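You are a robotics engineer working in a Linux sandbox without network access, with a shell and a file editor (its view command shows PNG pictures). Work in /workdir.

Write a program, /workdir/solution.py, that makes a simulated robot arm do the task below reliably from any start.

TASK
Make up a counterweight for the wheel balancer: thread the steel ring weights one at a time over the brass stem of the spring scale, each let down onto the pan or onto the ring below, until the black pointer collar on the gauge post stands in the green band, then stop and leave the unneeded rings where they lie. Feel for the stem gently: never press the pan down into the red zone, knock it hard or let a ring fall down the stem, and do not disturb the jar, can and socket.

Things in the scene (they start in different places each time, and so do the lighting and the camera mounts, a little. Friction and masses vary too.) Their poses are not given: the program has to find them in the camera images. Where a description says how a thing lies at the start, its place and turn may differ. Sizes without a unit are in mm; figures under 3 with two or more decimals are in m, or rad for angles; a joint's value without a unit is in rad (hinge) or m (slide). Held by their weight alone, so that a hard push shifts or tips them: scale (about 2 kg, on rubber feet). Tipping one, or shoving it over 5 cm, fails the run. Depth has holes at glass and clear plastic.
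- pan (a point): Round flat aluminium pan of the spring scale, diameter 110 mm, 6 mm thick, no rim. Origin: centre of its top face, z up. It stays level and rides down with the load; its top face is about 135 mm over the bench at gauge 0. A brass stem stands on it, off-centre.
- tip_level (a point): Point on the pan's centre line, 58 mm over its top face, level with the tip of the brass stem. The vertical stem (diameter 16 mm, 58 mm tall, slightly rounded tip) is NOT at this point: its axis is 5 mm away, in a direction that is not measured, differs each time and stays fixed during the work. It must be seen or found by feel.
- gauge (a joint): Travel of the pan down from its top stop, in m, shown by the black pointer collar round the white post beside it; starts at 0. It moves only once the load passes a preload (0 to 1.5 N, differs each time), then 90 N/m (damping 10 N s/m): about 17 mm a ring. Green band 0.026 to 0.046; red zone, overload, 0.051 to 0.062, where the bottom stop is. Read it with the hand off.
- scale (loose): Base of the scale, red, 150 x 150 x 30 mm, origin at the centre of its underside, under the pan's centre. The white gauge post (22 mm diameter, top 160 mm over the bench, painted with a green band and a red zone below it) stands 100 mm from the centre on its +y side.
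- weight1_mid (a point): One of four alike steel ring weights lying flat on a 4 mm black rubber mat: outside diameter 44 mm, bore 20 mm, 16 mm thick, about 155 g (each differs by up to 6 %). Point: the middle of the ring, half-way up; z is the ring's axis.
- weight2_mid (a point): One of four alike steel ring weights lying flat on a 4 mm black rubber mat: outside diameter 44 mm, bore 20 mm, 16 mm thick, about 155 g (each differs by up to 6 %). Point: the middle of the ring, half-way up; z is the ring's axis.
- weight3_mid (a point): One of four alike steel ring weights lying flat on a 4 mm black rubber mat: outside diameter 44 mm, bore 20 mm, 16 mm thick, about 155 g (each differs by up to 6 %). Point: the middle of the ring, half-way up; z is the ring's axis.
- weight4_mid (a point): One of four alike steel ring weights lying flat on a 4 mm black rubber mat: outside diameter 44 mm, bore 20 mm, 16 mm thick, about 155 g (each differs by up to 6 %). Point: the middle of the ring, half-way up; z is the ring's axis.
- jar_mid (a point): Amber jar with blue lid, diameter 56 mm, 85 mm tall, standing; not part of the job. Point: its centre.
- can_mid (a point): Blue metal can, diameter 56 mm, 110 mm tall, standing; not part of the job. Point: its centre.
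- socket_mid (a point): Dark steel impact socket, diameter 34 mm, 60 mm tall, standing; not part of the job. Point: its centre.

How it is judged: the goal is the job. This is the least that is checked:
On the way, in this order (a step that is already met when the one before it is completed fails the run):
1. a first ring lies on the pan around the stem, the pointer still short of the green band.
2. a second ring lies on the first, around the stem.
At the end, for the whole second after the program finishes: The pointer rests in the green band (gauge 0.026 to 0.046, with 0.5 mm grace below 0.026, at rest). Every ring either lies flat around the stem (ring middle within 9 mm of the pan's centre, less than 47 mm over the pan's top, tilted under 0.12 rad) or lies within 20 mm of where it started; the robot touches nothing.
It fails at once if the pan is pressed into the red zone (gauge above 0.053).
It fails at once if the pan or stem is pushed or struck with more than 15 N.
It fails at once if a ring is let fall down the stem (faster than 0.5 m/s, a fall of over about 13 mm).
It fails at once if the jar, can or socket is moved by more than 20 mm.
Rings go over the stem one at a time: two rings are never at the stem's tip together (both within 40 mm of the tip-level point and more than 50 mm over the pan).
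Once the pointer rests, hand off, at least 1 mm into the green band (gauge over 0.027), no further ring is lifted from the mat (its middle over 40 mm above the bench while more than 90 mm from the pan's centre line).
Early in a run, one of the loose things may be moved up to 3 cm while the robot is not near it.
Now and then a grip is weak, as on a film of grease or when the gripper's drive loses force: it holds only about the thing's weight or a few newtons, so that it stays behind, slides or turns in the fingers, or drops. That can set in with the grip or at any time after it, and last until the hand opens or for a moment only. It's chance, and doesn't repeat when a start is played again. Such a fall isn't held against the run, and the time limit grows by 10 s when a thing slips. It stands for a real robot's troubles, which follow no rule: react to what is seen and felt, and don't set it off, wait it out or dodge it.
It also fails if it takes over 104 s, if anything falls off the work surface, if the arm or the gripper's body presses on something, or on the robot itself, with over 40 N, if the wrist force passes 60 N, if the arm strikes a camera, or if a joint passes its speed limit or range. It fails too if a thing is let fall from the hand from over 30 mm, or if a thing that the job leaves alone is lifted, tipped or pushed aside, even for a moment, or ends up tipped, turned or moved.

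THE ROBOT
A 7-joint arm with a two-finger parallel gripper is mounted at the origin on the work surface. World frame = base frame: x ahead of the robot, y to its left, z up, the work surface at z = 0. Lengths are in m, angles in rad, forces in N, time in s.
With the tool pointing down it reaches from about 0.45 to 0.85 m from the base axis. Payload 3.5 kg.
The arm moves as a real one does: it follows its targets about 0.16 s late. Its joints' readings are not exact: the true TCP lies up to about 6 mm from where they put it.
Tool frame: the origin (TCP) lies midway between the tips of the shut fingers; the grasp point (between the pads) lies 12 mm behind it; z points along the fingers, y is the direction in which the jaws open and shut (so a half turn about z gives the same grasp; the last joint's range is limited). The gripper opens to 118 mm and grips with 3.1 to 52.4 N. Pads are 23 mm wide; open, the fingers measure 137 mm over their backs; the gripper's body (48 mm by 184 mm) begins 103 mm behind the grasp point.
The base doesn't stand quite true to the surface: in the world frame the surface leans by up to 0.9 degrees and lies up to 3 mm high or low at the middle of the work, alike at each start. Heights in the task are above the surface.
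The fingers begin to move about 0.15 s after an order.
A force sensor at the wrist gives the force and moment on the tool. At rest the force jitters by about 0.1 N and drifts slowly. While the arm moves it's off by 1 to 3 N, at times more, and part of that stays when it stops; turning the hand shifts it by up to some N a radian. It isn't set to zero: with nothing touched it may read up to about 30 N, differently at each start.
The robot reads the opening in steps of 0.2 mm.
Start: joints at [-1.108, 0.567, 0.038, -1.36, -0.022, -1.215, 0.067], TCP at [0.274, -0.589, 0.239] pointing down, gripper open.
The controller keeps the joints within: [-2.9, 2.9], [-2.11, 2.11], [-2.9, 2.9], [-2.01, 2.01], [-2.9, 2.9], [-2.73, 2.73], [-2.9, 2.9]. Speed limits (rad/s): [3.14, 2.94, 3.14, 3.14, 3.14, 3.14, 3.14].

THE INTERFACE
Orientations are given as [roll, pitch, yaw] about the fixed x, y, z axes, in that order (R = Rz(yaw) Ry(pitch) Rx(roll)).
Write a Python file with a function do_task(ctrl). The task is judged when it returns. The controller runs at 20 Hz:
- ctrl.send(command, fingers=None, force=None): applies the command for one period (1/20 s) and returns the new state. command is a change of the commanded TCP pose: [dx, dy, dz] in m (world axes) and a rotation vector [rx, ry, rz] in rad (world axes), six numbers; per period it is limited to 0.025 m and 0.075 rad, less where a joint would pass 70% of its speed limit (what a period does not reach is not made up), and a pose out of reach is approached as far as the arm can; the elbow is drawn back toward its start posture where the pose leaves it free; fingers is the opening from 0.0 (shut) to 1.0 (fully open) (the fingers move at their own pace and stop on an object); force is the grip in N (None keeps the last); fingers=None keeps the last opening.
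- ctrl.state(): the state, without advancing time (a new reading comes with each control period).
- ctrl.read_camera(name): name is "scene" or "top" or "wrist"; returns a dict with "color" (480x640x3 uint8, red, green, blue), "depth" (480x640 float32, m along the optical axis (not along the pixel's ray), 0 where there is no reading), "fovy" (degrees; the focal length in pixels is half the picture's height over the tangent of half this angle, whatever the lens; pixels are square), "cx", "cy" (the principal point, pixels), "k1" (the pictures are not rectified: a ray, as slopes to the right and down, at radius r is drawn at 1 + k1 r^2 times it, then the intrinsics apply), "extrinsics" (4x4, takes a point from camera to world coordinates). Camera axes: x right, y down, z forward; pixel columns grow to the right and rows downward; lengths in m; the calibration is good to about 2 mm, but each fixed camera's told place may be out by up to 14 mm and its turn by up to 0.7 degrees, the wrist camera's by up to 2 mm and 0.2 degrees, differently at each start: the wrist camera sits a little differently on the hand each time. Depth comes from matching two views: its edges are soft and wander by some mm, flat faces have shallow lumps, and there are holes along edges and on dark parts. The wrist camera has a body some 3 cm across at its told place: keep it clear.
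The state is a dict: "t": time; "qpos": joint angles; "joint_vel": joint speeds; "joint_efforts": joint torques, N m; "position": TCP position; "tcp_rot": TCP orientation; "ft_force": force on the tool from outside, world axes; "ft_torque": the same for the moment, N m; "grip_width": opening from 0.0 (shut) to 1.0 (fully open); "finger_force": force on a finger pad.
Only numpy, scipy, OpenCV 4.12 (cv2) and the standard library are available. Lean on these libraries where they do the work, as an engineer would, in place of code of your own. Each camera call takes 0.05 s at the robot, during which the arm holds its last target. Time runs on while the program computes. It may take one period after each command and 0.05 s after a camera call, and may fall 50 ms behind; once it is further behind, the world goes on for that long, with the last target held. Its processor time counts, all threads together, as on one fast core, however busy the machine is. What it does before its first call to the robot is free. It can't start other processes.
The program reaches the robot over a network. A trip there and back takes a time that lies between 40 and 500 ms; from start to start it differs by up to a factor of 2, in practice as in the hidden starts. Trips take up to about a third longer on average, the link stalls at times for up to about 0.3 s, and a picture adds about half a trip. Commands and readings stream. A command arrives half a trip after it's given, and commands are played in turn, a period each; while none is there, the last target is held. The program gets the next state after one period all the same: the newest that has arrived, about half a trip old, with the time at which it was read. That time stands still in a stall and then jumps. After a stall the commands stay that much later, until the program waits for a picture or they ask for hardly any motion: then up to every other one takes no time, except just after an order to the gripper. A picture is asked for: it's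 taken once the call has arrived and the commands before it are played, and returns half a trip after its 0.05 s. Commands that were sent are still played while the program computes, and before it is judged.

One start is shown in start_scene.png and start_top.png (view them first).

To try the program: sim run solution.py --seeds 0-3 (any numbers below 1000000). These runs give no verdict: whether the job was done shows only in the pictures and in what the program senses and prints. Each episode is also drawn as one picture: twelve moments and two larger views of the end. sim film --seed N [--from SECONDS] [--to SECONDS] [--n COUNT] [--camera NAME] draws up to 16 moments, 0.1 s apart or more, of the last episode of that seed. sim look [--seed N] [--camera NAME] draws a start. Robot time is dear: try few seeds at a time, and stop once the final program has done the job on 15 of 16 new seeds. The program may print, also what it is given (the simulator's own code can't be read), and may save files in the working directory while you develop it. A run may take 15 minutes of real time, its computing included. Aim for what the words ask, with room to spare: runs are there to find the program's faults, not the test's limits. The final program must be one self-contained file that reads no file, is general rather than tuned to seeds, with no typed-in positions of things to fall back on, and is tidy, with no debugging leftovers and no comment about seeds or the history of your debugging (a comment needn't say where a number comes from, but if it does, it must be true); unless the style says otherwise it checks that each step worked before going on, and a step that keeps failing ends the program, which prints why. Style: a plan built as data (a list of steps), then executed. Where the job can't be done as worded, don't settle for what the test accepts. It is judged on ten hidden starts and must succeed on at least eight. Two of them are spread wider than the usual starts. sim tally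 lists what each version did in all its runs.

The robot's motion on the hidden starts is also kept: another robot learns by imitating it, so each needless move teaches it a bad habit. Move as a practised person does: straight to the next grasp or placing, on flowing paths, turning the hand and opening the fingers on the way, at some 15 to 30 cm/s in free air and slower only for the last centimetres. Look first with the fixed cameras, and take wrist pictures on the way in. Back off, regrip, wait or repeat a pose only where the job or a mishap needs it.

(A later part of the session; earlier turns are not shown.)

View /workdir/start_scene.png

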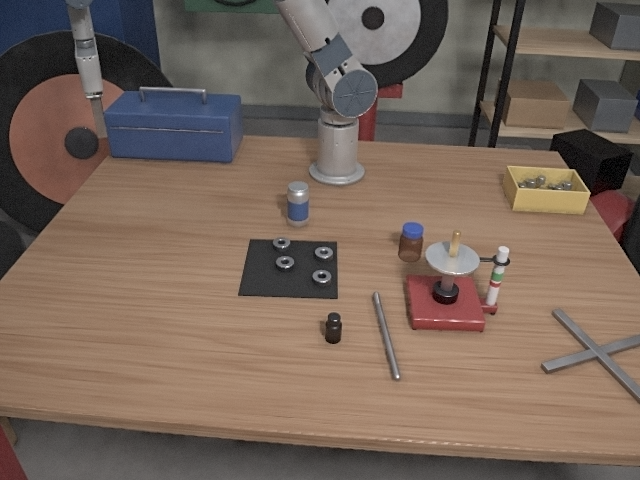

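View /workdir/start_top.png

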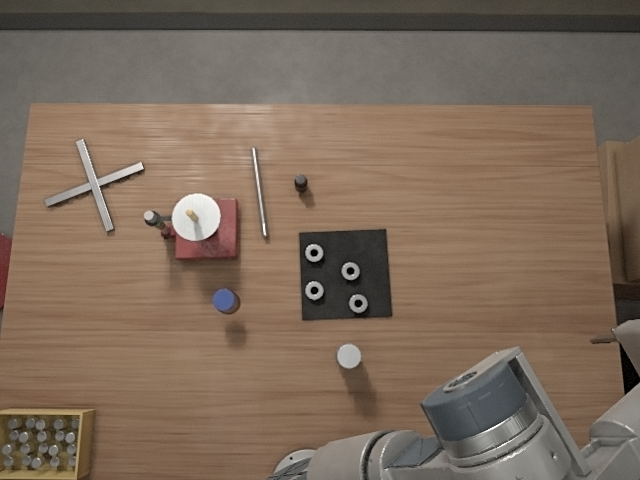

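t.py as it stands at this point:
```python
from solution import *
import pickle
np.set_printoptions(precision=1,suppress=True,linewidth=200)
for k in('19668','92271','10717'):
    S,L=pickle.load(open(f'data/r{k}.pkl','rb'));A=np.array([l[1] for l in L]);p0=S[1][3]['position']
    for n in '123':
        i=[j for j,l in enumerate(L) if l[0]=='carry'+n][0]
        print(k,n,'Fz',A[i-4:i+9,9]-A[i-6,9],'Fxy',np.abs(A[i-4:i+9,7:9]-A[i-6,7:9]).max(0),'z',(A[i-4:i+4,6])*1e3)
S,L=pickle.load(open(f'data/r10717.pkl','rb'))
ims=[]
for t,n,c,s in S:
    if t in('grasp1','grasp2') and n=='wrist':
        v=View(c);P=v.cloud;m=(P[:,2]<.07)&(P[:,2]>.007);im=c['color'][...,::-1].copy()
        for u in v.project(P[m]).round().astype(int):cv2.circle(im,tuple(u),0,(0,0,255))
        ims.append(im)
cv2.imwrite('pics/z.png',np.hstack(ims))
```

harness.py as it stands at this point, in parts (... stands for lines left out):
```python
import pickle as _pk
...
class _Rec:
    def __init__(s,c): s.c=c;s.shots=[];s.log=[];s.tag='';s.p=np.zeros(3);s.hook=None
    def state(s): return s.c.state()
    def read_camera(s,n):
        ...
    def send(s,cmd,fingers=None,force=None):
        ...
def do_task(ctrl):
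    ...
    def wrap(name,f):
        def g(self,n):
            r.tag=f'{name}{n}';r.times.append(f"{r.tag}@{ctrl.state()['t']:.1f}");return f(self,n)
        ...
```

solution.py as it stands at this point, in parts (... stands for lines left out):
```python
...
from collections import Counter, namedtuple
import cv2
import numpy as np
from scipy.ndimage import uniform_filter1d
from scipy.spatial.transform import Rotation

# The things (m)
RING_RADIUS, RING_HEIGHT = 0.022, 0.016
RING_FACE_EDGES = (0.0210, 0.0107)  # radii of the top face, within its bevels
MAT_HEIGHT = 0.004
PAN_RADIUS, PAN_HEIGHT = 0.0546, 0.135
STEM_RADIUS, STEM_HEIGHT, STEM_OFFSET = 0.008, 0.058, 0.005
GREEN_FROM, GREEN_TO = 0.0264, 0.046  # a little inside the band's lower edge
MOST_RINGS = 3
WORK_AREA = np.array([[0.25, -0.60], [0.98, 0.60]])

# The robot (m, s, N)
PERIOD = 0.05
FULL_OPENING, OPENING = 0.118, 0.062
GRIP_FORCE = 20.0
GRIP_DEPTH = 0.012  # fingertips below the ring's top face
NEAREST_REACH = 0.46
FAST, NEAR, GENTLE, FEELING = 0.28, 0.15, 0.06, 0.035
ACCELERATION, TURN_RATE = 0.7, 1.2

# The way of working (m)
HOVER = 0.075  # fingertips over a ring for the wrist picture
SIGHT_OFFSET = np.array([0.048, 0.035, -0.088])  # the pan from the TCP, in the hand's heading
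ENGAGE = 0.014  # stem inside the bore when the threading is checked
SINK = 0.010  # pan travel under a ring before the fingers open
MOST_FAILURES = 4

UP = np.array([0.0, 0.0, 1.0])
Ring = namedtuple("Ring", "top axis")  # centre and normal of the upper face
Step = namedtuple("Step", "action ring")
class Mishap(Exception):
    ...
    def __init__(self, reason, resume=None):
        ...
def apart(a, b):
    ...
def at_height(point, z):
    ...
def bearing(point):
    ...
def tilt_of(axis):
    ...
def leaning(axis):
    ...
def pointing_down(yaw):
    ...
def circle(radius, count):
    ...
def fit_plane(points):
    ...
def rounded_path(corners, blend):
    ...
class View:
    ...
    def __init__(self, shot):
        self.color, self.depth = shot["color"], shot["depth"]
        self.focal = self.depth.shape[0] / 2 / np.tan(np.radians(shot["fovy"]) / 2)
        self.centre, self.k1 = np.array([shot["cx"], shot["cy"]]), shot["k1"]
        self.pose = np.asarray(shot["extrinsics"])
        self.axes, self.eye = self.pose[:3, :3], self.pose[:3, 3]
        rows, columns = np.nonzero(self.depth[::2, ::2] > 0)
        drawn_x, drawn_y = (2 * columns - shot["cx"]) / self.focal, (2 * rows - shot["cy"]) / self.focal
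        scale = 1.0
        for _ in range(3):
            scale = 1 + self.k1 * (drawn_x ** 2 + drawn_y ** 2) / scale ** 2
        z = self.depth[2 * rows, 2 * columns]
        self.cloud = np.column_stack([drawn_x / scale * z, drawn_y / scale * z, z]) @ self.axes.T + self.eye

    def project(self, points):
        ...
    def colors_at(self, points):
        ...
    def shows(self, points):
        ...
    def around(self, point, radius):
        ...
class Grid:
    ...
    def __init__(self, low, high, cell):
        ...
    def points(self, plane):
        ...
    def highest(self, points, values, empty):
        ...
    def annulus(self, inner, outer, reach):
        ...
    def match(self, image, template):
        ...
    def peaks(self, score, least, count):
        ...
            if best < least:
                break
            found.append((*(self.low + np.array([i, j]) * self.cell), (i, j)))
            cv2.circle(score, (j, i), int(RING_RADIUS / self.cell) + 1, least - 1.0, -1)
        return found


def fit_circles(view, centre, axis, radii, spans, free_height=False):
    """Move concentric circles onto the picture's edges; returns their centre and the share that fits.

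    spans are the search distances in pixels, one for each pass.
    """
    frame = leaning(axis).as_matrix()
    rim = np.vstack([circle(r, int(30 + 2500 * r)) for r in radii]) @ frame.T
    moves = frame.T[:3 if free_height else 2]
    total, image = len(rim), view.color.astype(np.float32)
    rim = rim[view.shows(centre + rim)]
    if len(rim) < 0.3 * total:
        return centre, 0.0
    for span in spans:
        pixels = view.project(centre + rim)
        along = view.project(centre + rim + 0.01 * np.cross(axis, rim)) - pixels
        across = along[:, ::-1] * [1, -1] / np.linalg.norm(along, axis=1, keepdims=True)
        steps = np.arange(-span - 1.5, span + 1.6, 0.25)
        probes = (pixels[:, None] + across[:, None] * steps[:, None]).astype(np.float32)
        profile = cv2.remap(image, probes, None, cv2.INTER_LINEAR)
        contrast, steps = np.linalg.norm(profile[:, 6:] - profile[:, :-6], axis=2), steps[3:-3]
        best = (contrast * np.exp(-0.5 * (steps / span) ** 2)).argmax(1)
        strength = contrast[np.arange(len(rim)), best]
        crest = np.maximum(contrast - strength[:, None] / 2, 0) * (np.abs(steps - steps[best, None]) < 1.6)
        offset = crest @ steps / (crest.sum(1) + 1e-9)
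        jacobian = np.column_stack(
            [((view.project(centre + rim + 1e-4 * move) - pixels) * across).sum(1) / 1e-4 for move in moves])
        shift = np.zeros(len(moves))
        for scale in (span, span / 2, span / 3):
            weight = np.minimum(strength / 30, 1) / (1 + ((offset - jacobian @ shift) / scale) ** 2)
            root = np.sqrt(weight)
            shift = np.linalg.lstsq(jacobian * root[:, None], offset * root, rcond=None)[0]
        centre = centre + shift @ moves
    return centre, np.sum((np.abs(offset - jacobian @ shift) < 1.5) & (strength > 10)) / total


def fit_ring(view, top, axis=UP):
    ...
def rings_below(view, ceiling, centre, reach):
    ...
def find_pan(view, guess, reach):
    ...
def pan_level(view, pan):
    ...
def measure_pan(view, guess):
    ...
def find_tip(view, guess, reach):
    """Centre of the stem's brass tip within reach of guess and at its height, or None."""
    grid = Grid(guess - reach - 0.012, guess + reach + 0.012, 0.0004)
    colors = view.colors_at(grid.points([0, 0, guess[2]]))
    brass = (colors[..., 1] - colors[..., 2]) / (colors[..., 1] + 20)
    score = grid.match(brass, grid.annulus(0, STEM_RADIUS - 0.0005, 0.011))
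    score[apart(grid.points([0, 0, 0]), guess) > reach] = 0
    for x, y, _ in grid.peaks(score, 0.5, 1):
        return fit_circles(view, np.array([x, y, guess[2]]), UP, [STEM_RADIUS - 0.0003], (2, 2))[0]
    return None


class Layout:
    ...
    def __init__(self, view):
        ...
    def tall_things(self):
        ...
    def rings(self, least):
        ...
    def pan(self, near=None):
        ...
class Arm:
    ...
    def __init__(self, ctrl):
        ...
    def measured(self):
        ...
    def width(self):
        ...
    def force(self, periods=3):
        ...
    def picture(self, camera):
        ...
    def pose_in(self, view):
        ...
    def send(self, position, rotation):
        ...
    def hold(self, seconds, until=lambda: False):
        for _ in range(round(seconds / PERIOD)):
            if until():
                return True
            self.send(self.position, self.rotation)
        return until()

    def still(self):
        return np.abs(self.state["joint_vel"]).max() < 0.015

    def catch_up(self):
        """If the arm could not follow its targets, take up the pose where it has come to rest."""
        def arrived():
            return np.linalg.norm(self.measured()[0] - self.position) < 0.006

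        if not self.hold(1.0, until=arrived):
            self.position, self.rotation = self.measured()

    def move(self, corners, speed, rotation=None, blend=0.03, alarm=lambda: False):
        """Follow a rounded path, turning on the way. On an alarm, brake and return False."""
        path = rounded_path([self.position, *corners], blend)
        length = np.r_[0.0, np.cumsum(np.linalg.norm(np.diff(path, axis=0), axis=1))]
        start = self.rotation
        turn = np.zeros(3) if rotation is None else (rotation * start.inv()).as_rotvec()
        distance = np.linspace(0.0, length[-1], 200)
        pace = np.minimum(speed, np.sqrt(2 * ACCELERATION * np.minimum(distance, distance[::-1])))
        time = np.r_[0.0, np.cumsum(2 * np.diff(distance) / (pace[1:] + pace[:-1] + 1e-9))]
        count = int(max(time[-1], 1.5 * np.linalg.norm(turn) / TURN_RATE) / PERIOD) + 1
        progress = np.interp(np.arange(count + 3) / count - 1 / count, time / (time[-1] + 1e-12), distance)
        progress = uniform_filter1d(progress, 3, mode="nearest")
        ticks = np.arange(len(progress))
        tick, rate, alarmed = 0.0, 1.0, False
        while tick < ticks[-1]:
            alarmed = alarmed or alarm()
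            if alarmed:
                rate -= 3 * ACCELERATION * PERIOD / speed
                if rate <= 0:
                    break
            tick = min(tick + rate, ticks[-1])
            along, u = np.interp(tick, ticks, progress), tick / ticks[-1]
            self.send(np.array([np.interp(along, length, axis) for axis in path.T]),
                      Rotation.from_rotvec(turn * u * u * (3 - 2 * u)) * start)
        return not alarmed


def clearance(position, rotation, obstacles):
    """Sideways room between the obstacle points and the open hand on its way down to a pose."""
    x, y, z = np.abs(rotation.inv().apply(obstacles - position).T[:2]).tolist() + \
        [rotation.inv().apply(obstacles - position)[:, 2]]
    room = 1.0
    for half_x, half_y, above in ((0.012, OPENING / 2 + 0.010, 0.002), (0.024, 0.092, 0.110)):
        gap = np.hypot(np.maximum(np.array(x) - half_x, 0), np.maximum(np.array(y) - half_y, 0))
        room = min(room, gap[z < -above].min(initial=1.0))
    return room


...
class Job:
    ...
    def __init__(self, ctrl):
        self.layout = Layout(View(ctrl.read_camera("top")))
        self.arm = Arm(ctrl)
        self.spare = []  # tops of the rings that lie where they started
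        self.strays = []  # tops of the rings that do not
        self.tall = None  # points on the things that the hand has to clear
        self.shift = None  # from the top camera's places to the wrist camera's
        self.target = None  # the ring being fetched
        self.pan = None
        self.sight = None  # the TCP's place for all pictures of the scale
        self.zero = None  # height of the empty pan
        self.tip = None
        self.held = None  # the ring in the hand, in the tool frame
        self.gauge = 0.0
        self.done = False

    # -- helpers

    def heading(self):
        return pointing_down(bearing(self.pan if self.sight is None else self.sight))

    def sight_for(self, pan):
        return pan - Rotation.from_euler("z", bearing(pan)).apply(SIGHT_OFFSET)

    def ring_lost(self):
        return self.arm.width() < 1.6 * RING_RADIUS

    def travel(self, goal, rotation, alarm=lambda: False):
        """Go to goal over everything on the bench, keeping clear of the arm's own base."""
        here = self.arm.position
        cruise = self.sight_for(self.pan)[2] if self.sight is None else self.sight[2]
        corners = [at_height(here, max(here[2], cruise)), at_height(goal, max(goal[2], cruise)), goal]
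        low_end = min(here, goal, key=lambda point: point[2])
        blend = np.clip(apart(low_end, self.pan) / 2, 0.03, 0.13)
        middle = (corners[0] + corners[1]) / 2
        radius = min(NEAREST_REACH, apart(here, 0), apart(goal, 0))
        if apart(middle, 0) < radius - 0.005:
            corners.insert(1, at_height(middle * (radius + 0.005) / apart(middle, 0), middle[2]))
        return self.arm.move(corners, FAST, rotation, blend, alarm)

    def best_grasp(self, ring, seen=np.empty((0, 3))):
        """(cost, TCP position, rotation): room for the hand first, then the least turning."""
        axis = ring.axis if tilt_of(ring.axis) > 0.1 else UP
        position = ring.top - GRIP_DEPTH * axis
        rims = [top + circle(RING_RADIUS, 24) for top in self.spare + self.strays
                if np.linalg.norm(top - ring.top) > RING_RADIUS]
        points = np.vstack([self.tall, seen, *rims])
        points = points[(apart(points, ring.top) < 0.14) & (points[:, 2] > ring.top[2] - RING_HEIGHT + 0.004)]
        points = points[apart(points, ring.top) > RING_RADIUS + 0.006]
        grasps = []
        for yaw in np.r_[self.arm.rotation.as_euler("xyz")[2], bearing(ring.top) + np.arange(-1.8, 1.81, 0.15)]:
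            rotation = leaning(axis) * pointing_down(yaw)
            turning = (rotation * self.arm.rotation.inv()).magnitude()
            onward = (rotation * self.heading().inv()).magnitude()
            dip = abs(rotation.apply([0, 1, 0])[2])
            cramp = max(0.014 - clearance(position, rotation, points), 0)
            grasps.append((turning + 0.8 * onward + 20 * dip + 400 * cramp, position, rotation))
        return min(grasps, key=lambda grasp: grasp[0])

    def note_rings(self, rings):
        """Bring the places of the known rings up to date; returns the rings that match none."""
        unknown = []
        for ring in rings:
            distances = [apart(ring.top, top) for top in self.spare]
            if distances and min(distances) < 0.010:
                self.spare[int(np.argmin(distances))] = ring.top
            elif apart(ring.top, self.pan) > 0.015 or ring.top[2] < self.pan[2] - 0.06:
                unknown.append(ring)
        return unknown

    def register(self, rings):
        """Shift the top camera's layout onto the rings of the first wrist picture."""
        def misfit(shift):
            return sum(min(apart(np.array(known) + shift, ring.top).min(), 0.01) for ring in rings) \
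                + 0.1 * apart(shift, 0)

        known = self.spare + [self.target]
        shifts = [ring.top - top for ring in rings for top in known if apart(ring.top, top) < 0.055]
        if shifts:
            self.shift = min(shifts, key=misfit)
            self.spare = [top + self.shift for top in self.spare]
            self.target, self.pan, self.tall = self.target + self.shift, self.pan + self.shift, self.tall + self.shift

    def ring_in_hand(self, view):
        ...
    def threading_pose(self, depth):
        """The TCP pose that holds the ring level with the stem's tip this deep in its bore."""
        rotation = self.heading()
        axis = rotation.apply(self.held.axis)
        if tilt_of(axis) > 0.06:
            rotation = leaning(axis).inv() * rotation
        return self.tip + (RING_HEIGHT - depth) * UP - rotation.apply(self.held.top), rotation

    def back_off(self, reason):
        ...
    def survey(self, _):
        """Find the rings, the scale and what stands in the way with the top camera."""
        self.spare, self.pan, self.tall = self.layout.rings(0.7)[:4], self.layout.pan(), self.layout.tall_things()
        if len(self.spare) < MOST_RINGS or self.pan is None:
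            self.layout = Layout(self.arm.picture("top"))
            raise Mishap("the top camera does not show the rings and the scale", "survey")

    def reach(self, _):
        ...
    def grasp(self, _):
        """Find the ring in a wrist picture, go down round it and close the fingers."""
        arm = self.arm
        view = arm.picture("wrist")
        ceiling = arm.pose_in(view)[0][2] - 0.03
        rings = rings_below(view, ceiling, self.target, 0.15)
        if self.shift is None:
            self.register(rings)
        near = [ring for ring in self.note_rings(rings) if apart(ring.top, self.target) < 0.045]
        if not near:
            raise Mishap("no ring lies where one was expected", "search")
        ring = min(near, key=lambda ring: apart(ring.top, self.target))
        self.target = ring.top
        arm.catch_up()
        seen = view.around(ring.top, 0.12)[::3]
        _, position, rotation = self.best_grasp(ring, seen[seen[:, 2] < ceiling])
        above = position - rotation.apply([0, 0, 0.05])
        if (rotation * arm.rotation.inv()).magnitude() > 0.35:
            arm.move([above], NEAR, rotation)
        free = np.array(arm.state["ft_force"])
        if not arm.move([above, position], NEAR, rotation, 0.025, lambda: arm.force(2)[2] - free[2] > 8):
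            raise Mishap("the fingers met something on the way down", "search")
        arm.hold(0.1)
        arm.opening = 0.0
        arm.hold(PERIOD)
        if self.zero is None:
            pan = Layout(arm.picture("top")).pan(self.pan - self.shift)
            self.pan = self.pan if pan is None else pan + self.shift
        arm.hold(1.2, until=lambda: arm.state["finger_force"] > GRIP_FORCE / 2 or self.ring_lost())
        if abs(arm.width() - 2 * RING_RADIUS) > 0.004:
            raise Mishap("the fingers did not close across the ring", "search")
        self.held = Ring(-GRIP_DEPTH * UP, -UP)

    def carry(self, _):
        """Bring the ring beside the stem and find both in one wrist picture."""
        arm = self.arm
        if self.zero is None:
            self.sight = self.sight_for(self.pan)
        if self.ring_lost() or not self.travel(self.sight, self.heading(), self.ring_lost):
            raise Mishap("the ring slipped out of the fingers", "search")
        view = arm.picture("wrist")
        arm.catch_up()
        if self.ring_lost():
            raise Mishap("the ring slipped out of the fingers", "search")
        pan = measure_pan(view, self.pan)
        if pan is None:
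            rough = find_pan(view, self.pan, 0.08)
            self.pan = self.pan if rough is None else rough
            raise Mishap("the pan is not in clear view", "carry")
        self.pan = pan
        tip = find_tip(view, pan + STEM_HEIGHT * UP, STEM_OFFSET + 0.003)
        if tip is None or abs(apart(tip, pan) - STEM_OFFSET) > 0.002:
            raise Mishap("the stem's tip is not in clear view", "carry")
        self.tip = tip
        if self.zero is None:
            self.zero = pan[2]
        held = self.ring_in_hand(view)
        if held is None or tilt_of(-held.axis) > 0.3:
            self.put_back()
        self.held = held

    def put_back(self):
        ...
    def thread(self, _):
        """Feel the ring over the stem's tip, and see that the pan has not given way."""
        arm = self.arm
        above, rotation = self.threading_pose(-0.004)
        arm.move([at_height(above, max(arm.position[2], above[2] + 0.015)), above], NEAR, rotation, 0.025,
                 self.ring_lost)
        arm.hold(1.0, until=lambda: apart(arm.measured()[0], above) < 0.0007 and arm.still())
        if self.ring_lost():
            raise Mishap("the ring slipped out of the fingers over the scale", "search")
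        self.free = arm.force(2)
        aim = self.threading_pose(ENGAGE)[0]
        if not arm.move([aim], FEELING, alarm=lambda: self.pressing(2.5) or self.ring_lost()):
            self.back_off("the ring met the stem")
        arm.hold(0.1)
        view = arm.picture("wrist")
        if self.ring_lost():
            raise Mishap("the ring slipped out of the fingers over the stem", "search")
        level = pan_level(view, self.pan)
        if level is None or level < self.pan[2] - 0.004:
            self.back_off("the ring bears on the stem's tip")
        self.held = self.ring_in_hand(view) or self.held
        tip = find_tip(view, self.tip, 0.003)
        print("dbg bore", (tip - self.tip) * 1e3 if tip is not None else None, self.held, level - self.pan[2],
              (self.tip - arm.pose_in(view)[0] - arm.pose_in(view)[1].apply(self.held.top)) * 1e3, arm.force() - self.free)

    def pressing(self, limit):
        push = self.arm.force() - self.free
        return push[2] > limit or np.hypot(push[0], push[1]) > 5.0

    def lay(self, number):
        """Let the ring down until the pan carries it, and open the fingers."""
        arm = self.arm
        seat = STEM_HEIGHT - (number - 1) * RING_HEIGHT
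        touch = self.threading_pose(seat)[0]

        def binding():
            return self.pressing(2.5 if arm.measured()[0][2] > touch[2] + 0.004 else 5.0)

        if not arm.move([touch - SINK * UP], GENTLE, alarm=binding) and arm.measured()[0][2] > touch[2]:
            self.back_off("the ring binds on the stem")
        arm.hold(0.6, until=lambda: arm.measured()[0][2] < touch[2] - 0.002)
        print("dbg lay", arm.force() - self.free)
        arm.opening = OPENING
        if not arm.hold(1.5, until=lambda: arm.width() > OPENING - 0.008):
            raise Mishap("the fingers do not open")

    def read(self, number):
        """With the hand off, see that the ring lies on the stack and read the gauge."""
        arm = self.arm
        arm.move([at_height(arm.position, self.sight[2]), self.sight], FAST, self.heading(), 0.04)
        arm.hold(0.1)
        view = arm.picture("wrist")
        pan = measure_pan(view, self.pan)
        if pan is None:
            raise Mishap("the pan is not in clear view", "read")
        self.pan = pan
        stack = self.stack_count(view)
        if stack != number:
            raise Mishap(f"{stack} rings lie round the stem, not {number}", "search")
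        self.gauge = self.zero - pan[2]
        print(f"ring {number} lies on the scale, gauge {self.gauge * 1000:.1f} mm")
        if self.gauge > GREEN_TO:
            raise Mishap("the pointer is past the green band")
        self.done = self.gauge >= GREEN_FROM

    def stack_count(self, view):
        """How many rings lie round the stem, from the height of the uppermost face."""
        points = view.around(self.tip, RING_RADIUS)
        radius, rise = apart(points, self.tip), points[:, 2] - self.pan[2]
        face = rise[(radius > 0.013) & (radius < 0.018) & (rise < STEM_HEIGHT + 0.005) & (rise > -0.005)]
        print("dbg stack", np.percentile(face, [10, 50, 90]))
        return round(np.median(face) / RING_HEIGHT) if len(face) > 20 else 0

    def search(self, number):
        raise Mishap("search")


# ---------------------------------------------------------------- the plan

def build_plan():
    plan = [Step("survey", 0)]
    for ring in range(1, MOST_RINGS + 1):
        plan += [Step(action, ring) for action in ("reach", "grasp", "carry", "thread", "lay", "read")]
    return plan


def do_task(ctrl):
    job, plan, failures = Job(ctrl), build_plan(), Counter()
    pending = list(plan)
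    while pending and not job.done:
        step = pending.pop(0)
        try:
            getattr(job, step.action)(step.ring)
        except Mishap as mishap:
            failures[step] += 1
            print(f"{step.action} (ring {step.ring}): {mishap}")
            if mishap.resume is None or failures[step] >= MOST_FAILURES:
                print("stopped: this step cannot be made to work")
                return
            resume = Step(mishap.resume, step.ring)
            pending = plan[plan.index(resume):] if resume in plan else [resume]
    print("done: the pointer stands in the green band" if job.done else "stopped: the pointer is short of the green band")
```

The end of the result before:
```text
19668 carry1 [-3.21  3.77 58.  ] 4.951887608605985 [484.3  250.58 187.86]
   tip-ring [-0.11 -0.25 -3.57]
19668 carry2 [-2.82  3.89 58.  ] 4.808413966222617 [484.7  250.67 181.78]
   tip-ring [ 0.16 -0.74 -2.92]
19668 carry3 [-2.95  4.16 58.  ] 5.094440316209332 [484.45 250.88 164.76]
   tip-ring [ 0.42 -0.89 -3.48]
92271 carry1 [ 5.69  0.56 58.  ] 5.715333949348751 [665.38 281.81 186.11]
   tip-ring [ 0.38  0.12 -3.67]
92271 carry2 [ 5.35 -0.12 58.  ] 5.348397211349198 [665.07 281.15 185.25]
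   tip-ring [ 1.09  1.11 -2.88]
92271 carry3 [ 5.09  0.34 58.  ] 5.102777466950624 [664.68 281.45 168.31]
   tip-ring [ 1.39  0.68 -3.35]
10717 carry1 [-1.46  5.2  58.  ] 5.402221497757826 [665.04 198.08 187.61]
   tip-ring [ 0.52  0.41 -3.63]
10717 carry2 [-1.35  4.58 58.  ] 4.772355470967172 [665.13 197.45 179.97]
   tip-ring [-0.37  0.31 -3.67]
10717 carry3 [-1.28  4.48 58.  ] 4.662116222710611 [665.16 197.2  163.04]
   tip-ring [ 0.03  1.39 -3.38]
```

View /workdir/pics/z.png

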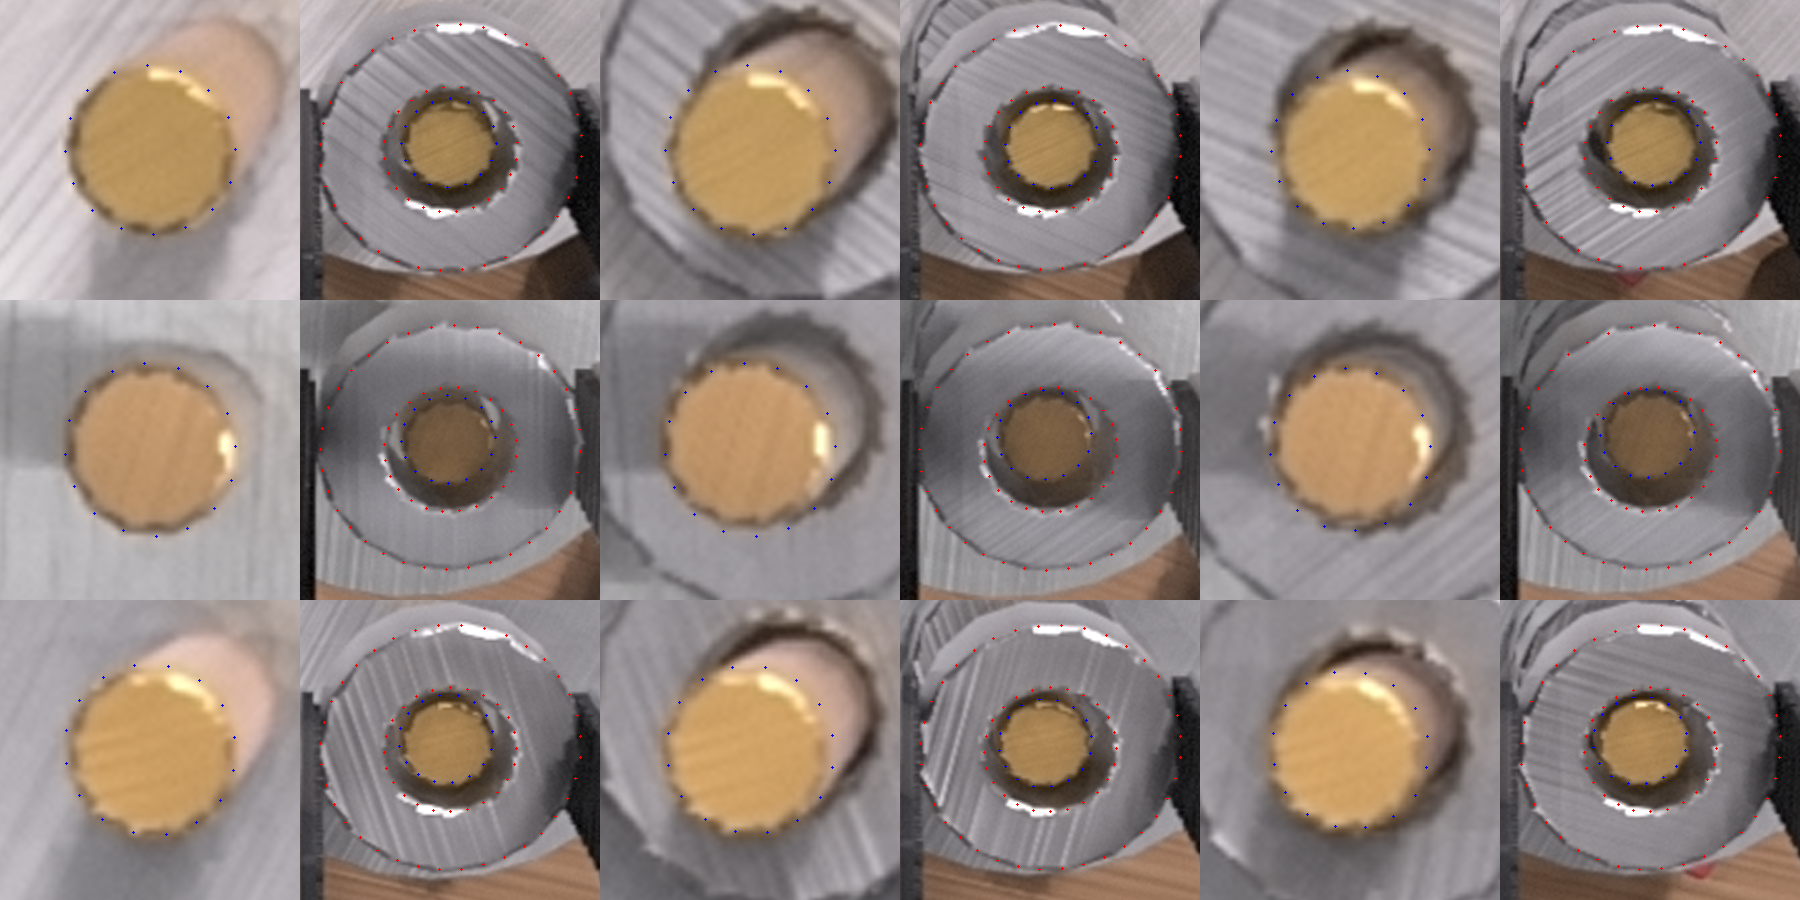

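```bash
cd /workdir; cat > t.py <<'E'
from solution import *
import pickle,sys,copy
np.set_printoptions(precision=2,suppress=True,linewidth=200)
for k in ('19668','92271','10717'):
    S,L=pickle.load(open(f'data/r{k}.pkl','rb'));s=S[1][3]
    T=np.eye(4);T[:3,:3]=Rotation.from_euler('xyz',s['tcp_rot']).as_matrix();T[:3,3]=s['position'];H=np.linalg.inv(S[1][2]['extrinsics'])@T
    res=[];z=[]
    for t,n,c,s in S:
        if n!='wrist' or t[:-1] not in('carry','read'):continue
        v=View(c);T=v.pose@H;p=T[:3,3]
        pan=measure_pan(v,p+Rotation.from_matrix(T[:3,:3]).apply(SIGHT_OFFSET*[1,-1,-1]));tip=find_tip(v,pan+.058*UP,.008)
        lv=pan_level(v,pan);z.append([lv,2*pan[2]-lv])
        f=v.color.astype('f4');w=copy.copy(v);w.color=np.dstack([f[...,0]-f[...,2]]*3)
        w2=copy.copy(v);w2.color=np.dstack([f[...,1]-f[...,2]]*3)
        o=[tip,fit_circles(v,tip,UP,[.0071],(2,1,1))[0],fit_circles(w,tip,UP,[.0074],(3,3,3))[0],fit_circles(w2,tip,UP,[.0074],(3,3,3))[0]]
        res.append([(x-pan)[:2]*1e3 for x in o])
    res=np.array(res);print(k,'mean',res.mean(0).ravel(),'r',np.linalg.norm(res.mean(0),axis=1),'sd',np.linalg.norm(res.std(0),axis=1))
    z=np.array(z)*1e3;print((z[0]-z).T)
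E
python3 t.py
```

```text
19668 mean [-2.87  3.75 -3.03  3.84 -2.89  3.56 -2.93  3.56] r [4.72 4.89 4.59 4.62] sd [0.38 0.37 0.13 0.1 ]
[[ 0.    6.21  6.07 23.17 23.11 39.88]
 [ 0.    6.11  6.09 22.96 23.08 39.54]]
92271 mean [5.43 0.26 5.52 0.17 5.85 0.38 5.88 0.33] r [5.43 5.52 5.86 5.89] sd [0.33 0.19 0.07 0.06]
[[ 0.    0.95  0.87 17.89 17.86 35.81]
 [ 0.    0.73  0.86 17.59 17.74 35.32]]
10717 mean [-1.31  4.77 -1.58  4.94 -1.57  4.94 -1.51  4.92] r [4.95 5.19 5.18 5.14] sd [0.33 0.38 0.1  0.07]
[[ 0.    7.69  7.64 24.67 24.63 39.81]
 [ 0.    7.73  7.63 24.62 24.5  39.62]]
```

```bash
cd /workdir; cat > ed.py <<'E'
import re
s=open('solution.py').read()
def rep(a,b):
    global s
    assert s.count(a)==1,(s.count(a),a); s=s.replace(a,b)
def block(a,b,new):
    global s
    i=s.index(a);j=s.index(b,i);s=s[:i]+new+s[j:]
rep("STEM_RADIUS, STEM_HEIGHT, STEM_OFFSET = 0.008, 0.058, 0.005","TIP_RADIUS, STEM_HEIGHT, STEM_OFFSET = 0.0074, 0.058, 0.005  # the tip's face is within its rounding")
rep("MOST_RINGS = 3","RING_COUNT, MOST_RINGS = 4, 3")
rep("GRIP_FORCE = 20.0","GRIP_FORCE = 16.0")
rep("0.28, 0.15, 0.06, 0.035","0.28, 0.16, 0.06, 0.04")
rep("SIGHT_OFFSET = np.array([0.048, 0.035, -0.088])  # the pan from the TCP, in the hand's heading\nENGAGE = 0.014",
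"SIGHT_OFFSET = np.array([0.043, 0.045, -0.104])  # the empty pan from the TCP, in the hand's heading\nSIGHT_YAW = 0.7  # rad; the hand's heading from the pan's bearing, which puts the camera ahead of the ring\nRUN_IN = 0.022  # straight descent before the tip, in which the joints' wander dies out\nENGAGE = 0.015")
rep("        rows, columns = np.nonzero(self.depth[::2, ::2] > 0)\n",
"""        patch = np.ones((3, 3), np.uint8)
        jump = cv2.dilate(self.depth, patch) - cv2.erode(np.where(self.depth > 0, self.depth, np.float32(9)), patch)
        rows, columns = np.nonzero(((self.depth > 0) & (jump < 0.04 * self.depth))[::2, ::2])
""")
rep("def fit_circles(view, centre, axis, radii, spans, free_height=False):","def fit_circles(view, centre, axis, radii, spans, free_height=False, image=None):")
rep("    spans are the search distances in pixels, one for each pass.","    spans are the search distances in pixels, one for each pass. image stands in for the view's colours.")
rep("    total, image = len(rim), view.color.astype(np.float32)","    total, image = len(rim), (view.color if image is None else image).astype(np.float32)")
rep("profile = cv2.remap(image, probes, None, cv2.INTER_LINEAR)","profile = np.atleast_3d(cv2.remap(image, probes, None, cv2.INTER_LINEAR))")
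rep("grid.annulus(0, STEM_RADIUS - 0.0005, 0.011)","grid.annulus(0, TIP_RADIUS, 0.011)")
rep("        return fit_circles(view, np.array([x, y, guess[2]]), UP, [STEM_RADIUS - 0.0003], (2, 2))[0]",
"""        yellow = 2.0 * view.color[..., 1] - 2.0 * view.color[..., 2]
        return fit_circles(view, np.array([x, y, guess[2]]), UP, [TIP_RADIUS], (3, 3, 3), image=yellow)[0]""")
block("    def still(self):","    def catch_up","")
rep('''    def move(self, corners, speed, rotation=None, blend=0.03, alarm=lambda: False):
        """Follow a rounded path, turning on the way. On an alarm, brake and return False."""''',
'''    def move(self, corners, speed, rotation=None, blend=0.03, alarm=lambda: False, feel=0.0):
        """Follow a rounded path, turning on the way. On an alarm, brake and return False.

        The last stretch, of length feel, is slow and comes after the turning.
        """''')
block("        pace = np.minimum(speed,","        return not alarmed",'''        left = distance[::-1]
        braking = np.minimum(2 * ACCELERATION * left, FEELING ** 2 + ACCELERATION * np.maximum(left - feel, 0)) \\
            if feel else 2 * ACCELERATION * left
        pace = np.minimum(speed, np.sqrt(np.minimum(2 * ACCELERATION * distance, braking)))
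        time = np.r_[0.0, np.cumsum(2 * np.diff(distance) / (pace[1:] + pace[:-1] + 1e-9))]
        turn_time = max(time[-1] - feel / FEELING, PERIOD)
        stretch = max(1.0, 1.5 * np.linalg.norm(turn) / TURN_RATE / turn_time)
        clock = np.arange(0.0, stretch * time[-1] + 3 * PERIOD, PERIOD)
        progress = uniform_filter1d(np.interp(clock - PERIOD, stretch * time, distance), 3, mode="nearest")
        now, rate, alarmed = 0.0, 1.0, False
        while now < clock[-1]:
            alarmed = alarmed or alarm()
            along = np.interp(now, clock, progress)
            if alarmed:
                rate -= 3 * ACCELERATION * PERIOD / max(np.interp(along, distance, pace), FEELING)
                if rate <= 0:
                    break
            now += rate * PERIOD + 1e-9
            along, u = np.interp(now, clock, progress), min(now / (stretch * turn_time + PERIOD), 1.0)
            self.send(np.array([np.interp(along, length, axis) for axis in path.T]),
                      Rotation.from_rotvec(turn * u * u * (3 - 2 * u)) * start)
''')
block("    x, y, z = np.abs(rotation","        room = min(room",'''    x, y, z = rotation.inv().apply(obstacles - position).T
    room = 1.0
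    for half_x, half_y, above in ((0.012, OPENING / 2 + 0.010, 0.002), (0.024, 0.092, 0.110)):  # fingers, body
        gap = np.hypot(np.maximum(np.abs(x) - half_x, 0), np.maximum(np.abs(y) - half_y, 0))
''')
rep("        self.tip = None\n","""        self.tip = None  # the stem's tip as seen from the sight
        self.trim = np.zeros(3)  # from there to the tip as seen through a ring's bore
        self.free = None  # the wrist force with nothing touched
""")
block("    def heading(self):","    def ring_lost",'''    def plan_sight(self):
        """Choose the pose for all pictures of the scale: just short of it on the way from the mat."""
        yaw = bearing(self.pan) + SIGHT_YAW
        self.sight = self.pan - Rotation.from_euler("z", yaw).apply(SIGHT_OFFSET)
        self.heading = pointing_down(yaw)

    def sight_pan(self, view):
        """Measure the pan anew; False if it is not in clear view."""
        pan = measure_pan(view, at_height(self.pan, self.sight[2] + SIGHT_OFFSET[2]))
        if pan is not None:
            self.pan = pan
        return pan is not None

''')
rep("        self.sight = None  # the TCP's place for all pictures of the scale","        self.sight = self.heading = None  # the TCP's pose for all pictures of the scale")
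s=s.replace("self.heading()","self.heading")
rep("""        cruise = self.sight_for(self.pan)[2] if self.sight is None else self.sight[2]
        corners = [at_height(here, max(here[2], cruise)), at_height(goal, max(goal[2], cruise)), goal]
""","""        corners = [at_height(point, max(point[2], self.sight[2])) for point in (here, goal)] + [goal]
""")
rep("0.03, 0.13)","0.03, 0.14)")
rep("np.arange(-1.8, 1.81, 0.15)","np.arange(-1.35, 1.96, 0.15)")
block("    def note_rings","    def register",'''    def note_rings(self, rings, tolerance):
        """Bring the places of the spare rings up to date; returns the other rings that are off the stem."""
        others = []
        for ring in rings:
            distances = [apart(ring.top, top) for top in self.spare]
            if distances and min(distances) < tolerance:
                self.spare[int(np.argmin(distances))] = ring.top
            elif apart(ring.top, self.pan) > 0.015:
                others.append(ring)
        return others

''')
rep("self.tall + self.shift\n","self.tall + self.shift\n            self.plan_sight()\n")
rep("return self.tip + (RING_HEIGHT - depth)","return self.tip + self.trim + (RING_HEIGHT - depth)")
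rep('''the rings and the scale", "survey")\n''','''the rings and the scale", "survey")\n        self.plan_sight()\n''')
rep("self.layout.rings(0.7)[:4]","self.layout.rings(0.7)[:RING_COUNT]")
block("        near = [ring for ring in self.note","        self.target = ring.top",'''        others = sorted(self.note_rings(rings, 0.010), key=lambda ring: apart(ring.top, self.target))
        if not others or apart(others[0].top, self.target) > 0.045:
            raise Mishap("no ring lies where one was expected", "search")
        ring = others[0]
        if not self.strays:
            self.note_rings(others[1:], 0.036)
''')
rep("""        arm.hold(PERIOD)
        if self.zero""","""        arm.send(position + 0.001 * UP, rotation)  # keeps the settling arm from leaning on the ring
        if self.zero""")
rep("            self.sight = self.sight_for(self.pan)\n","            self.plan_sight()\n")
block("        pan = measure_pan(view, self.pan)\n        if pan is None:\n            rough","        held = self.ring_in_hand(view)",'''        if not self.sight_pan(view):
            rough = find_pan(view, self.pan, 0.09)
            self.pan = self.pan if rough is None else rough
            raise Mishap("the pan is not in clear view", "carry")
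        self.tip = find_tip(view, self.pan + STEM_HEIGHT * UP, STEM_OFFSET + 0.003)
        if self.tip is None or abs(apart(self.tip, self.pan) - STEM_OFFSET) > 0.0025:
            raise Mishap("the stem's tip is not in clear view", "carry")
        if self.zero is None:
            self.zero = self.pan[2]
''')
block("        above, rotation = self.threading_pose(-0.004)","    def pressing",'''        entry, rotation = self.threading_pose(0.0)
        self.free = arm.force(1)

        def alarm():
            if arm.measured()[0][2] > entry[2] + 0.005:
                self.free = arm.force(6)
            return self.pressing(2.5) or self.ring_lost()

        corner = entry + (RUN_IN + 0.015) * UP
        entered = arm.move([corner, entry - ENGAGE * UP], NEAR, rotation, 0.015, alarm, RUN_IN + ENGAGE + 0.005)
        view = arm.picture("wrist")
        if self.ring_lost():
            raise Mishap("the ring slipped out of the fingers over the scale", "search")
        level = pan_level(view, self.pan)
        if level is None:
            self.back_off("the pan is not in clear view")
        tip = find_tip(view, at_height(self.tip + self.trim, level + STEM_HEIGHT), 0.005)
        print("dbg bore", (tip - self.tip - self.trim) * 1e3 if tip is not None else None, self.held.top * 1e3, self.held.axis[:2], (level - self.pan[2]) * 1e3, arm.force() - self.free)
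        if tip is not None:
            self.trim += 0.7 * at_height(tip - self.tip - self.trim, 0.0)
        if not entered or level < self.pan[2] - 0.004:
            self.back_off("the ring bears on the stem's tip")
        self.held = self.ring_in_hand(view) or self.held

''')
rep("""        if not arm.move([touch - SINK * UP], GENTLE, alarm=binding) and arm.measured()[0][2] > touch[2]:
            self.back_off("the ring binds on the stem")
""","""        path = [at_height(touch, arm.position[2] - 0.008), touch - SINK * UP]
        if not arm.move(path, GENTLE, alarm=binding) and arm.measured()[0][2] > touch[2] + 0.004:
            self.back_off("the ring binds on the stem")
""")
block("    def read(self","    def stack_count",'''    def look_at_scale(self):
        """Draw the open hand up and back to the sight; returns a picture and the rings round the stem."""
        self.arm.move([at_height(self.arm.position, self.sight[2]), self.sight], FAST, self.heading, 0.045)
        view = self.arm.picture("wrist")
        return view, self.stack_count(view) if self.sight_pan(view) else None

    def read(self, number):
        """With the hand off, see that the ring lies on the stack and read the gauge."""
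        _, stack = self.look_at_scale()
        if stack is None:
            raise Mishap("the pan is not in clear view", "read")
        if stack != number:
            raise Mishap(f"{stack} rings lie round the stem, not {number}", "search")
        self.gauge = self.zero - self.pan[2]
        print(f"ring {number} lies on the scale, gauge {self.gauge * 1000:.1f} mm")
        if self.gauge > GREEN_TO:
            raise Mishap("the pointer is past the green band")
        self.done = self.gauge >= GREEN_FROM

''')
rep("""        points = view.around(self.tip, RING_RADIUS)
        radius, rise = apart(points, self.tip), points[:, 2] - self.pan[2]""","""        points = view.around(self.stem, RING_RADIUS)
        radius, rise = apart(points, self.stem), points[:, 2] - self.pan[2]""".replace("self.stem","self.tip"))
rep('        print("dbg stack", np.percentile(face, [10, 50, 90]))\n','')
rep("""        self.tip = find_tip(view, self.pan + STEM_HEIGHT * UP, STEM_OFFSET + 0.003)
        if self.tip is None or abs(apart(self.tip, self.pan) - STEM_OFFSET) > 0.0025:
            raise Mishap("the stem's tip is not in clear view", "carry")
""","""        tip = find_tip(view, self.pan + STEM_HEIGHT * UP, STEM_OFFSET + 0.003)
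        if tip is None or abs(apart(tip, self.pan) - STEM_OFFSET) > 0.0025:
            raise Mishap("the stem's tip is not in clear view", "carry")
        self.tip = tip
""")
block("    def search(self","# ---------------------------------------------------------------- the plan",'''    def search(self, number):
        """Find the ring that got away, since it may not be left where it fell; returns the next action."""
        arm = self.arm
        arm.opening = OPENING
        if arm.position[2] < self.target[2] + HOVER:
            arm.hold(1.0, until=lambda: arm.width() > OPENING - 0.008)
            arm.move([at_height(arm.position, self.target[2] + HOVER)], NEAR)
        else:
            arm.hold(0.5)
        if self.tip is not None and apart(arm.position, self.pan) < 0.09:
            view, stack = self.look_at_scale()
            if stack == number:
                return "read"
        else:
            view = arm.picture("wrist")
        for lookout in (at_height(self.target, self.sight[2]), self.sight, None):
            self.strays = self.strays_in(view) or self.strays_from_afar()
            if self.strays:
                break
            if lookout is None:
                raise Mishap("the ring is nowhere to be seen lying flat")
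            self.travel(lookout, arm.rotation)
            view = arm.picture("wrist")
        while len(self.spare) + len(self.strays) + number - 1 > RING_COUNT and self.spare:
            self.spare.pop(int(np.argmin([apart(np.array(self.strays), top).min() for top in self.spare])))
        return "reach"

    def strays_in(self, view):
        rings = rings_below(view, self.arm.pose_in(view)[0][2] - 0.02, view.eye, 0.32)
        return [ring.top for ring in self.note_rings(rings, 0.018)]

    def strays_from_afar(self):
        """The likeliest place of a stray ring by the fixed cameras, each place only once."""
        for camera, shift in (("top", self.shift), ("scene", at_height(np.zeros(3), self.shift[2]))):
            layout = Layout(self.arm.picture(camera))
            for top in layout.rings(0.5):
                rise = np.median(layout.points[apart(layout.points, top) < RING_RADIUS, 2].tolist() or 0.0)
                print("dbg afar", camera, top, rise)
                top = top + shift
                if 0.005 < rise < 0.028 and all(apart(top, other) > 0.03 for other in self.spare + self.tried):
                    self.tried.append(top)
                    return [top]
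        return []


''')
rep("        self.tall = None","        self.tried = []  # places where a fixed camera has suggested a stray ring\n        self.tall = None")
block("def do_task","    print(\"done: the",'''def do_task(ctrl):
    job, plan, failures = Job(ctrl), build_plan(), Counter()
    pending = list(plan)
    while pending and not job.done:
        step = pending.pop(0)
        try:
            resume = getattr(job, step.action)(step.ring)
        except Mishap as mishap:
            failures[step] += 1
            resume = mishap.resume
            print(f"{step.action} (ring {step.ring}): {mishap}")
            if resume is None or failures[step] >= MOST_FAILURES:
                print("stopped: this step cannot be made to work")
                return
        if resume:
            step = Step(resume, step.ring)
            pending = plan[plan.index(step):] if step in plan else [step]
''')
open('solution.py','w').write(s)
h=open('harness.py').read().replace("return f(self,n)","return f(self,n)");open('harness.py','w').write(h)
E
python3 ed.py; cat > ent.py <<'E'
import pickle,numpy as np,sys
np.set_printoptions(precision=1,suppress=True,linewidth=220)
for k in sys.argv[1:]:
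    S,L=pickle.load(open(f'data/r{k}.pkl','rb'));A=np.array([l[1] for l in L]);p0=S[1][3]['position'];T=np.array([l[0] for l in L])
    for n in '123':
        a=A[T=='thread'+n]
        if not len(a):continue
        e=a[-1,1:4]+p0;d=(a[:,4:7]-e)*1e3;h=d[:,2]-15
        b=A[T=='lay'+n];dl=(b[:,4:6]-b[-1,1:3]-p0[:2])*1e3 if len(b) else np.zeros((1,2))
        f=a[(h<25),7:10];f=f-f[:8].mean(0)
        g=A[T=='carry'+n][:10,9]-A[T=='grasp'+n][0,9]
        print(k,n,'err@h',*[d[np.argmin(abs(h-x)),:2] for x in(15,8,3,0,-4,-8)],'F',abs(f).max(0),'lay',abs(dl).max(0),abs(b[:,7:10]-a[-1,7:10]).max(0) if len(b) else '','gripF %.0f'%g.max(),'q4 %.2f q7 %.2f'%(A[:,15].min(),abs(A[:,18]).max()))
E
cat solution.py harness.py > dev.py; sim run dev.py --seeds 3-6 | tee out.txt; python3 ent.py $(awk '/rec /{print $2}' out.txt)
```

```text
seed 3: ran (38.82 s, 0.05 s of it while the program computed)
  peaks (forces smoothed over 0.04 s; joint_speed as a share of its limit): {'wrist_N': 11.45, 'joint_speed': 0.31}
  printed:
    dbg bore [-0.1753 -0.163  -0.487 ] [ 0.3891  0.4151 -9.2021] [0.0073 0.0064] -0.48703119404150397 [ 0.6123  0.1664 -0.1729]
    dbg lay [0.5731 0.052  1.5867]
    ring 1 lies on the scale, gauge 4.7 mm
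    dbg bore [ 0.0264 -0.4333 -0.4315] [  0.2833   0.4095 -11.4897] [0.0113 0.0086] -0.4314894230135202 [ 0.2136  0.2118 -0.3382]
    dbg lay [-0.0917  0.3975  0.6948]
    ring 2 lies on the scale, gauge 21.8 mm
    dbg bore [ 0.1127  0.1726 -0.3893] [ 0.0028  0.3231 -7.1023] [0.0074 0.0054] -0.38932136390470995 [ 0.0681 -0.4792 -0.0973]
    dbg lay [-0.3646  0.4669 -0.0665]
    ring 3 lies on the scale, gauge 39.2 mm
    done: the pointer stands in the green band
    survey0@0.5 reach1@0.5 grasp1@3.2 carry1@6.7 thread1@9.1 lay1@11.3 read1@13.0 reach2@14.4 grasp2@16.6 carry2@18.3 thread2@21.1 lay2@23.3 read2@24.7 reach3@26.0 grasp3@27.9 carry3@29.6 thread3@32.2 lay3@34.4 read3@35.5
    rec 22816
seed 4: ran (27.13 s, 0.05 s of it while the program computed)
  peaks (forces smoothed over 0.04 s; joint_speed as a share of its limit): {'wrist_N': 2.61, 'joint_speed': 0.31}
  printed:
    dbg bore [-0.1222  0.522   0.2305] [  0.5548   0.1145 -10.2345] [ 0.0111 -0.0008] 0.23051375074270575 [0.7259 0.7901 0.4126]
    dbg lay [ 0.1936 -0.0584  1.1557]
    ring 1 lies on the scale, gauge 11.2 mm
    dbg bore [ 0.1205 -0.0578  0.2395] [ -0.4369   0.1908 -10.4733] [0.0004 0.0031] 0.2395401647234674 [-0.7222 -0.0751  0.7734]
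    dbg lay [-0.7097 -0.612   0.838 ]
    ring 2 lies on the scale, gauge 28.4 mm
    done: the pointer stands in the green band
    survey0@0.3 reach1@0.3 grasp1@3.3 carry1@6.8 thread1@9.2 lay1@11.2 read1@12.8 reach2@14.1 grasp2@16.4 carry2@18.0 thread2@20.8 lay2@22.9 read2@24.1
    rec 94968
seed 5: ran (39.77 s)
  peaks (forces smoothed over 0.04 s; joint_speed as a share of its limit): {'wrist_N': 10.5, 'joint_speed': 0.3}
  printed:
    dbg bore [-0.417   0.5405 -0.1326] [  2.7525   0.542  -11.0923] [ 0.0053 -0.0035] -0.13259738521156916 [-0.0623  0.5127 -0.2596]
    dbg lay [0.2639 0.0398 1.6326]
    ring 1 lies on the scale, gauge 8.6 mm
    dbg bore [-0.1494 -0.0841  0.0017] [  0.0043   0.5158 -10.4982] [0.0045 0.0073] 0.0016589969944330596 [ 0.0423 -0.1546 -0.3855]
    dbg lay [-0.3695  0.0495 -0.691 ]
    ring 2 lies on the scale, gauge 24.7 mm
    dbg bore [ 0.0793  0.159  -0.189 ] [  0.1089   0.5554 -10.7742] [0.0004 0.005 ] -0.18896085676887997 [-0.1863  0.5997 -0.6093]
    dbg lay [ 0.3625  0.5405 -0.0636]
    ring 3 lies on the scale, gauge 39.8 mm
    done: the pointer stands in the green band
    survey0@0.4 reach1@0.4 grasp1@3.2 carry1@5.8 thread1@8.7 lay1@10.9 read1@12.4 reach2@13.7 grasp2@16.2 carry2@17.9 thread2@20.9 lay2@23.0 read2@24.3 reach3@25.6 grasp3@28.4 carry3@30.0 thread3@33.2 lay3@35.5 read3@36.5
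    rec 06376
seed 6: ran (37.34 s, 0.05 s of it while the program computed)
  peaks (forces smoothed over 0.04 s; joint_speed as a share of its limit): {'wrist_N': 9.19, 'joint_speed': 0.33}
  printed:
    dbg bore [-0.1595 -0.1468 -0.4824] [  0.1943   0.8196 -10.6242] [0.0138 0.0001] -0.48244076934117475 [ 0.0827  0.1557 -0.4853]
    dbg lay [-0.1356  0.338   1.9993]
    ring 1 lies on the scale, gauge 4.6 mm
    dbg bore [ 0.0115 -0.1938 -0.4736] [  0.6574   0.8797 -11.0249] [0.0092 0.0065] -0.47362456052638113 [0.0524 0.1929 0.1644]
    dbg lay [ 0.5153 -0.3118  0.32  ]
    ring 2 lies on the scale, gauge 22.1 mm
    dbg bore [ 0.0516 -0.1163 -0.5045] [  0.2165   0.8326 -11.1729] [0.0088 0.0066] -0.5044910045506196 [-0.0365  0.1369 -0.1233]
    dbg lay [ 0.0382  0.5051 -0.1422]
    ring 3 lies on the scale, gauge 39.5 mm
    done: the pointer stands in the green band
    survey0@0.5 reach1@0.5 grasp1@3.3 carry1@6.9 thread1@8.8 lay1@11.1 read1@13.0 reach2@14.4 grasp2@15.9 carry2@18.0 thread2@20.1 lay2@22.4 read2@23.8 reach3@25.1 grasp3@26.7 carry3@28.5 thread3@30.7 lay3@33.0 read3@34.0
    rec 30007
seed 3 drawn, picture: /workdir/pics/film_21_3.png
seed 4 drawn, picture: /workdir/pics/film_21_4.png
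seed 5 drawn, picture: /workdir/pics/film_21_5.png
seed 6 drawn, picture: /workdir/pics/film_21_6.png
4 run
22816 1 err@h [ 0.7 -0.6] [ 0.3 -0.4] [ 0.2 -0.3] [ 0.1 -0.3] [ 0.1 -0.2] [ 0.1 -0.2] F [0.8 0.9 1.1] lay [0.5 0.3] [1.3 1.  2.7] gripF 1 q4 -1.78 q7 1.59
22816 2 err@h [ 0.2 -0.7] [ 0.1 -0.5] [ 0.1 -0.4] [ 0.1 -0.3] [ 0.1 -0.3] [ 0.1 -0.2] F [0.9 0.8 0.8] lay [0.2 0.3] [0.9 1.4 4.1] gripF 11 q4 -1.78 q7 1.59
22816 3 err@h [ 0.1 -0.4] [ 0.1 -0.4] [ 0.1 -0.4] [ 0.1 -0.3] [-0.   0.2] [-0.   0.4] F [1.  1.4 0.8] lay [0.3 0.4] [1.2 1.2 1.5] gripF 1 q4 -1.78 q7 1.59
94968 1 err@h [ 0.3 -0.6] [ 0.2 -0.5] [ 0.1 -0.3] [ 0.1 -0.3] [ 0.1 -0.3] [ 0.1 -0.3] F [0.7 1.1 1. ] lay [0.6 0.7] [1.3 1.1 1.8] gripF -1 q4 -1.96 q7 1.43
94968 2 err@h [ 0.3 -0.7] [ 0.2 -0.5] [ 0.1 -0.4] [ 0.1 -0.3] [ 0.1 -0.3] [ 0.1 -0.3] F [1.3 0.7 1. ] lay [0.2 0.4] [1.1 1.  1.6] gripF 0 q4 -1.96 q7 1.43
06376 1 err@h [ 0.4 -0.5] [ 0.2 -0.4] [ 0.1 -0.3] [ 0.1 -0.3] [ 0.1 -0.3] [ 0.1 -0.3] F [0.5 0.9 0.9] lay [0.7 0.9] [1.1 1.7 2.9] gripF 0 q4 -1.82 q7 1.61
06376 2 err@h [ 0.9 -1.2] [ 0.5 -0.8] [ 0.3 -0.6] [ 0.2 -0.5] [ 0.2 -0.4] [ 0.1 -0.3] F [0.7 1.4 0.6] lay [0.5 0.4] [1.7 0.9 1.5] gripF 1 q4 -1.82 q7 1.61
06376 3 err@h [ 0.2 -0.5] [ 0.1 -0.4] [ 0.1 -0.3] [ 0.1 -0.3] [ 0.1 -0.3] [ 0.1 -0.3] F [0.4 0.9 0.9] lay [0.3 0.7] [0.6 0.9 2.3] gripF 10 q4 -1.82 q7 1.61
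30007 1 err@h [ 0.8 -0.4] [ 0.4 -0.3] [ 0.2 -0.3] [ 0.1 -0.2] [ 0.1 -0.2] [ 0.1 -0.2] F [0.8 1.1 1.2] lay [1.1 0.5] [1.3 0.9 3.3] gripF -0 q4 -1.99 q7 1.12
30007 2 err@h [0.1 1.7] [ 0.3 -0.2] [ 0.4 -0.8] [ 0.2 -0.5] [ 0.2 -0.5] [ 0.2 -0.5] F [0.5 0.8 1.1] lay [0.2 0.3] [0.7 1.5 1.8] gripF 3 q4 -1.99 q7 1.12
30007 3 err@h [0.3 1.1] [0.2 0. ] [ 0.2 -0.1] [ 0.1 -0.1] [ 0.1 -0.2] [ 0.1 -0.2] F [0.6 1.1 1.2] lay [0.3 0.4] [0.5 0.8 1.8] gripF 9 q4 -1.99 q7 1.12
```

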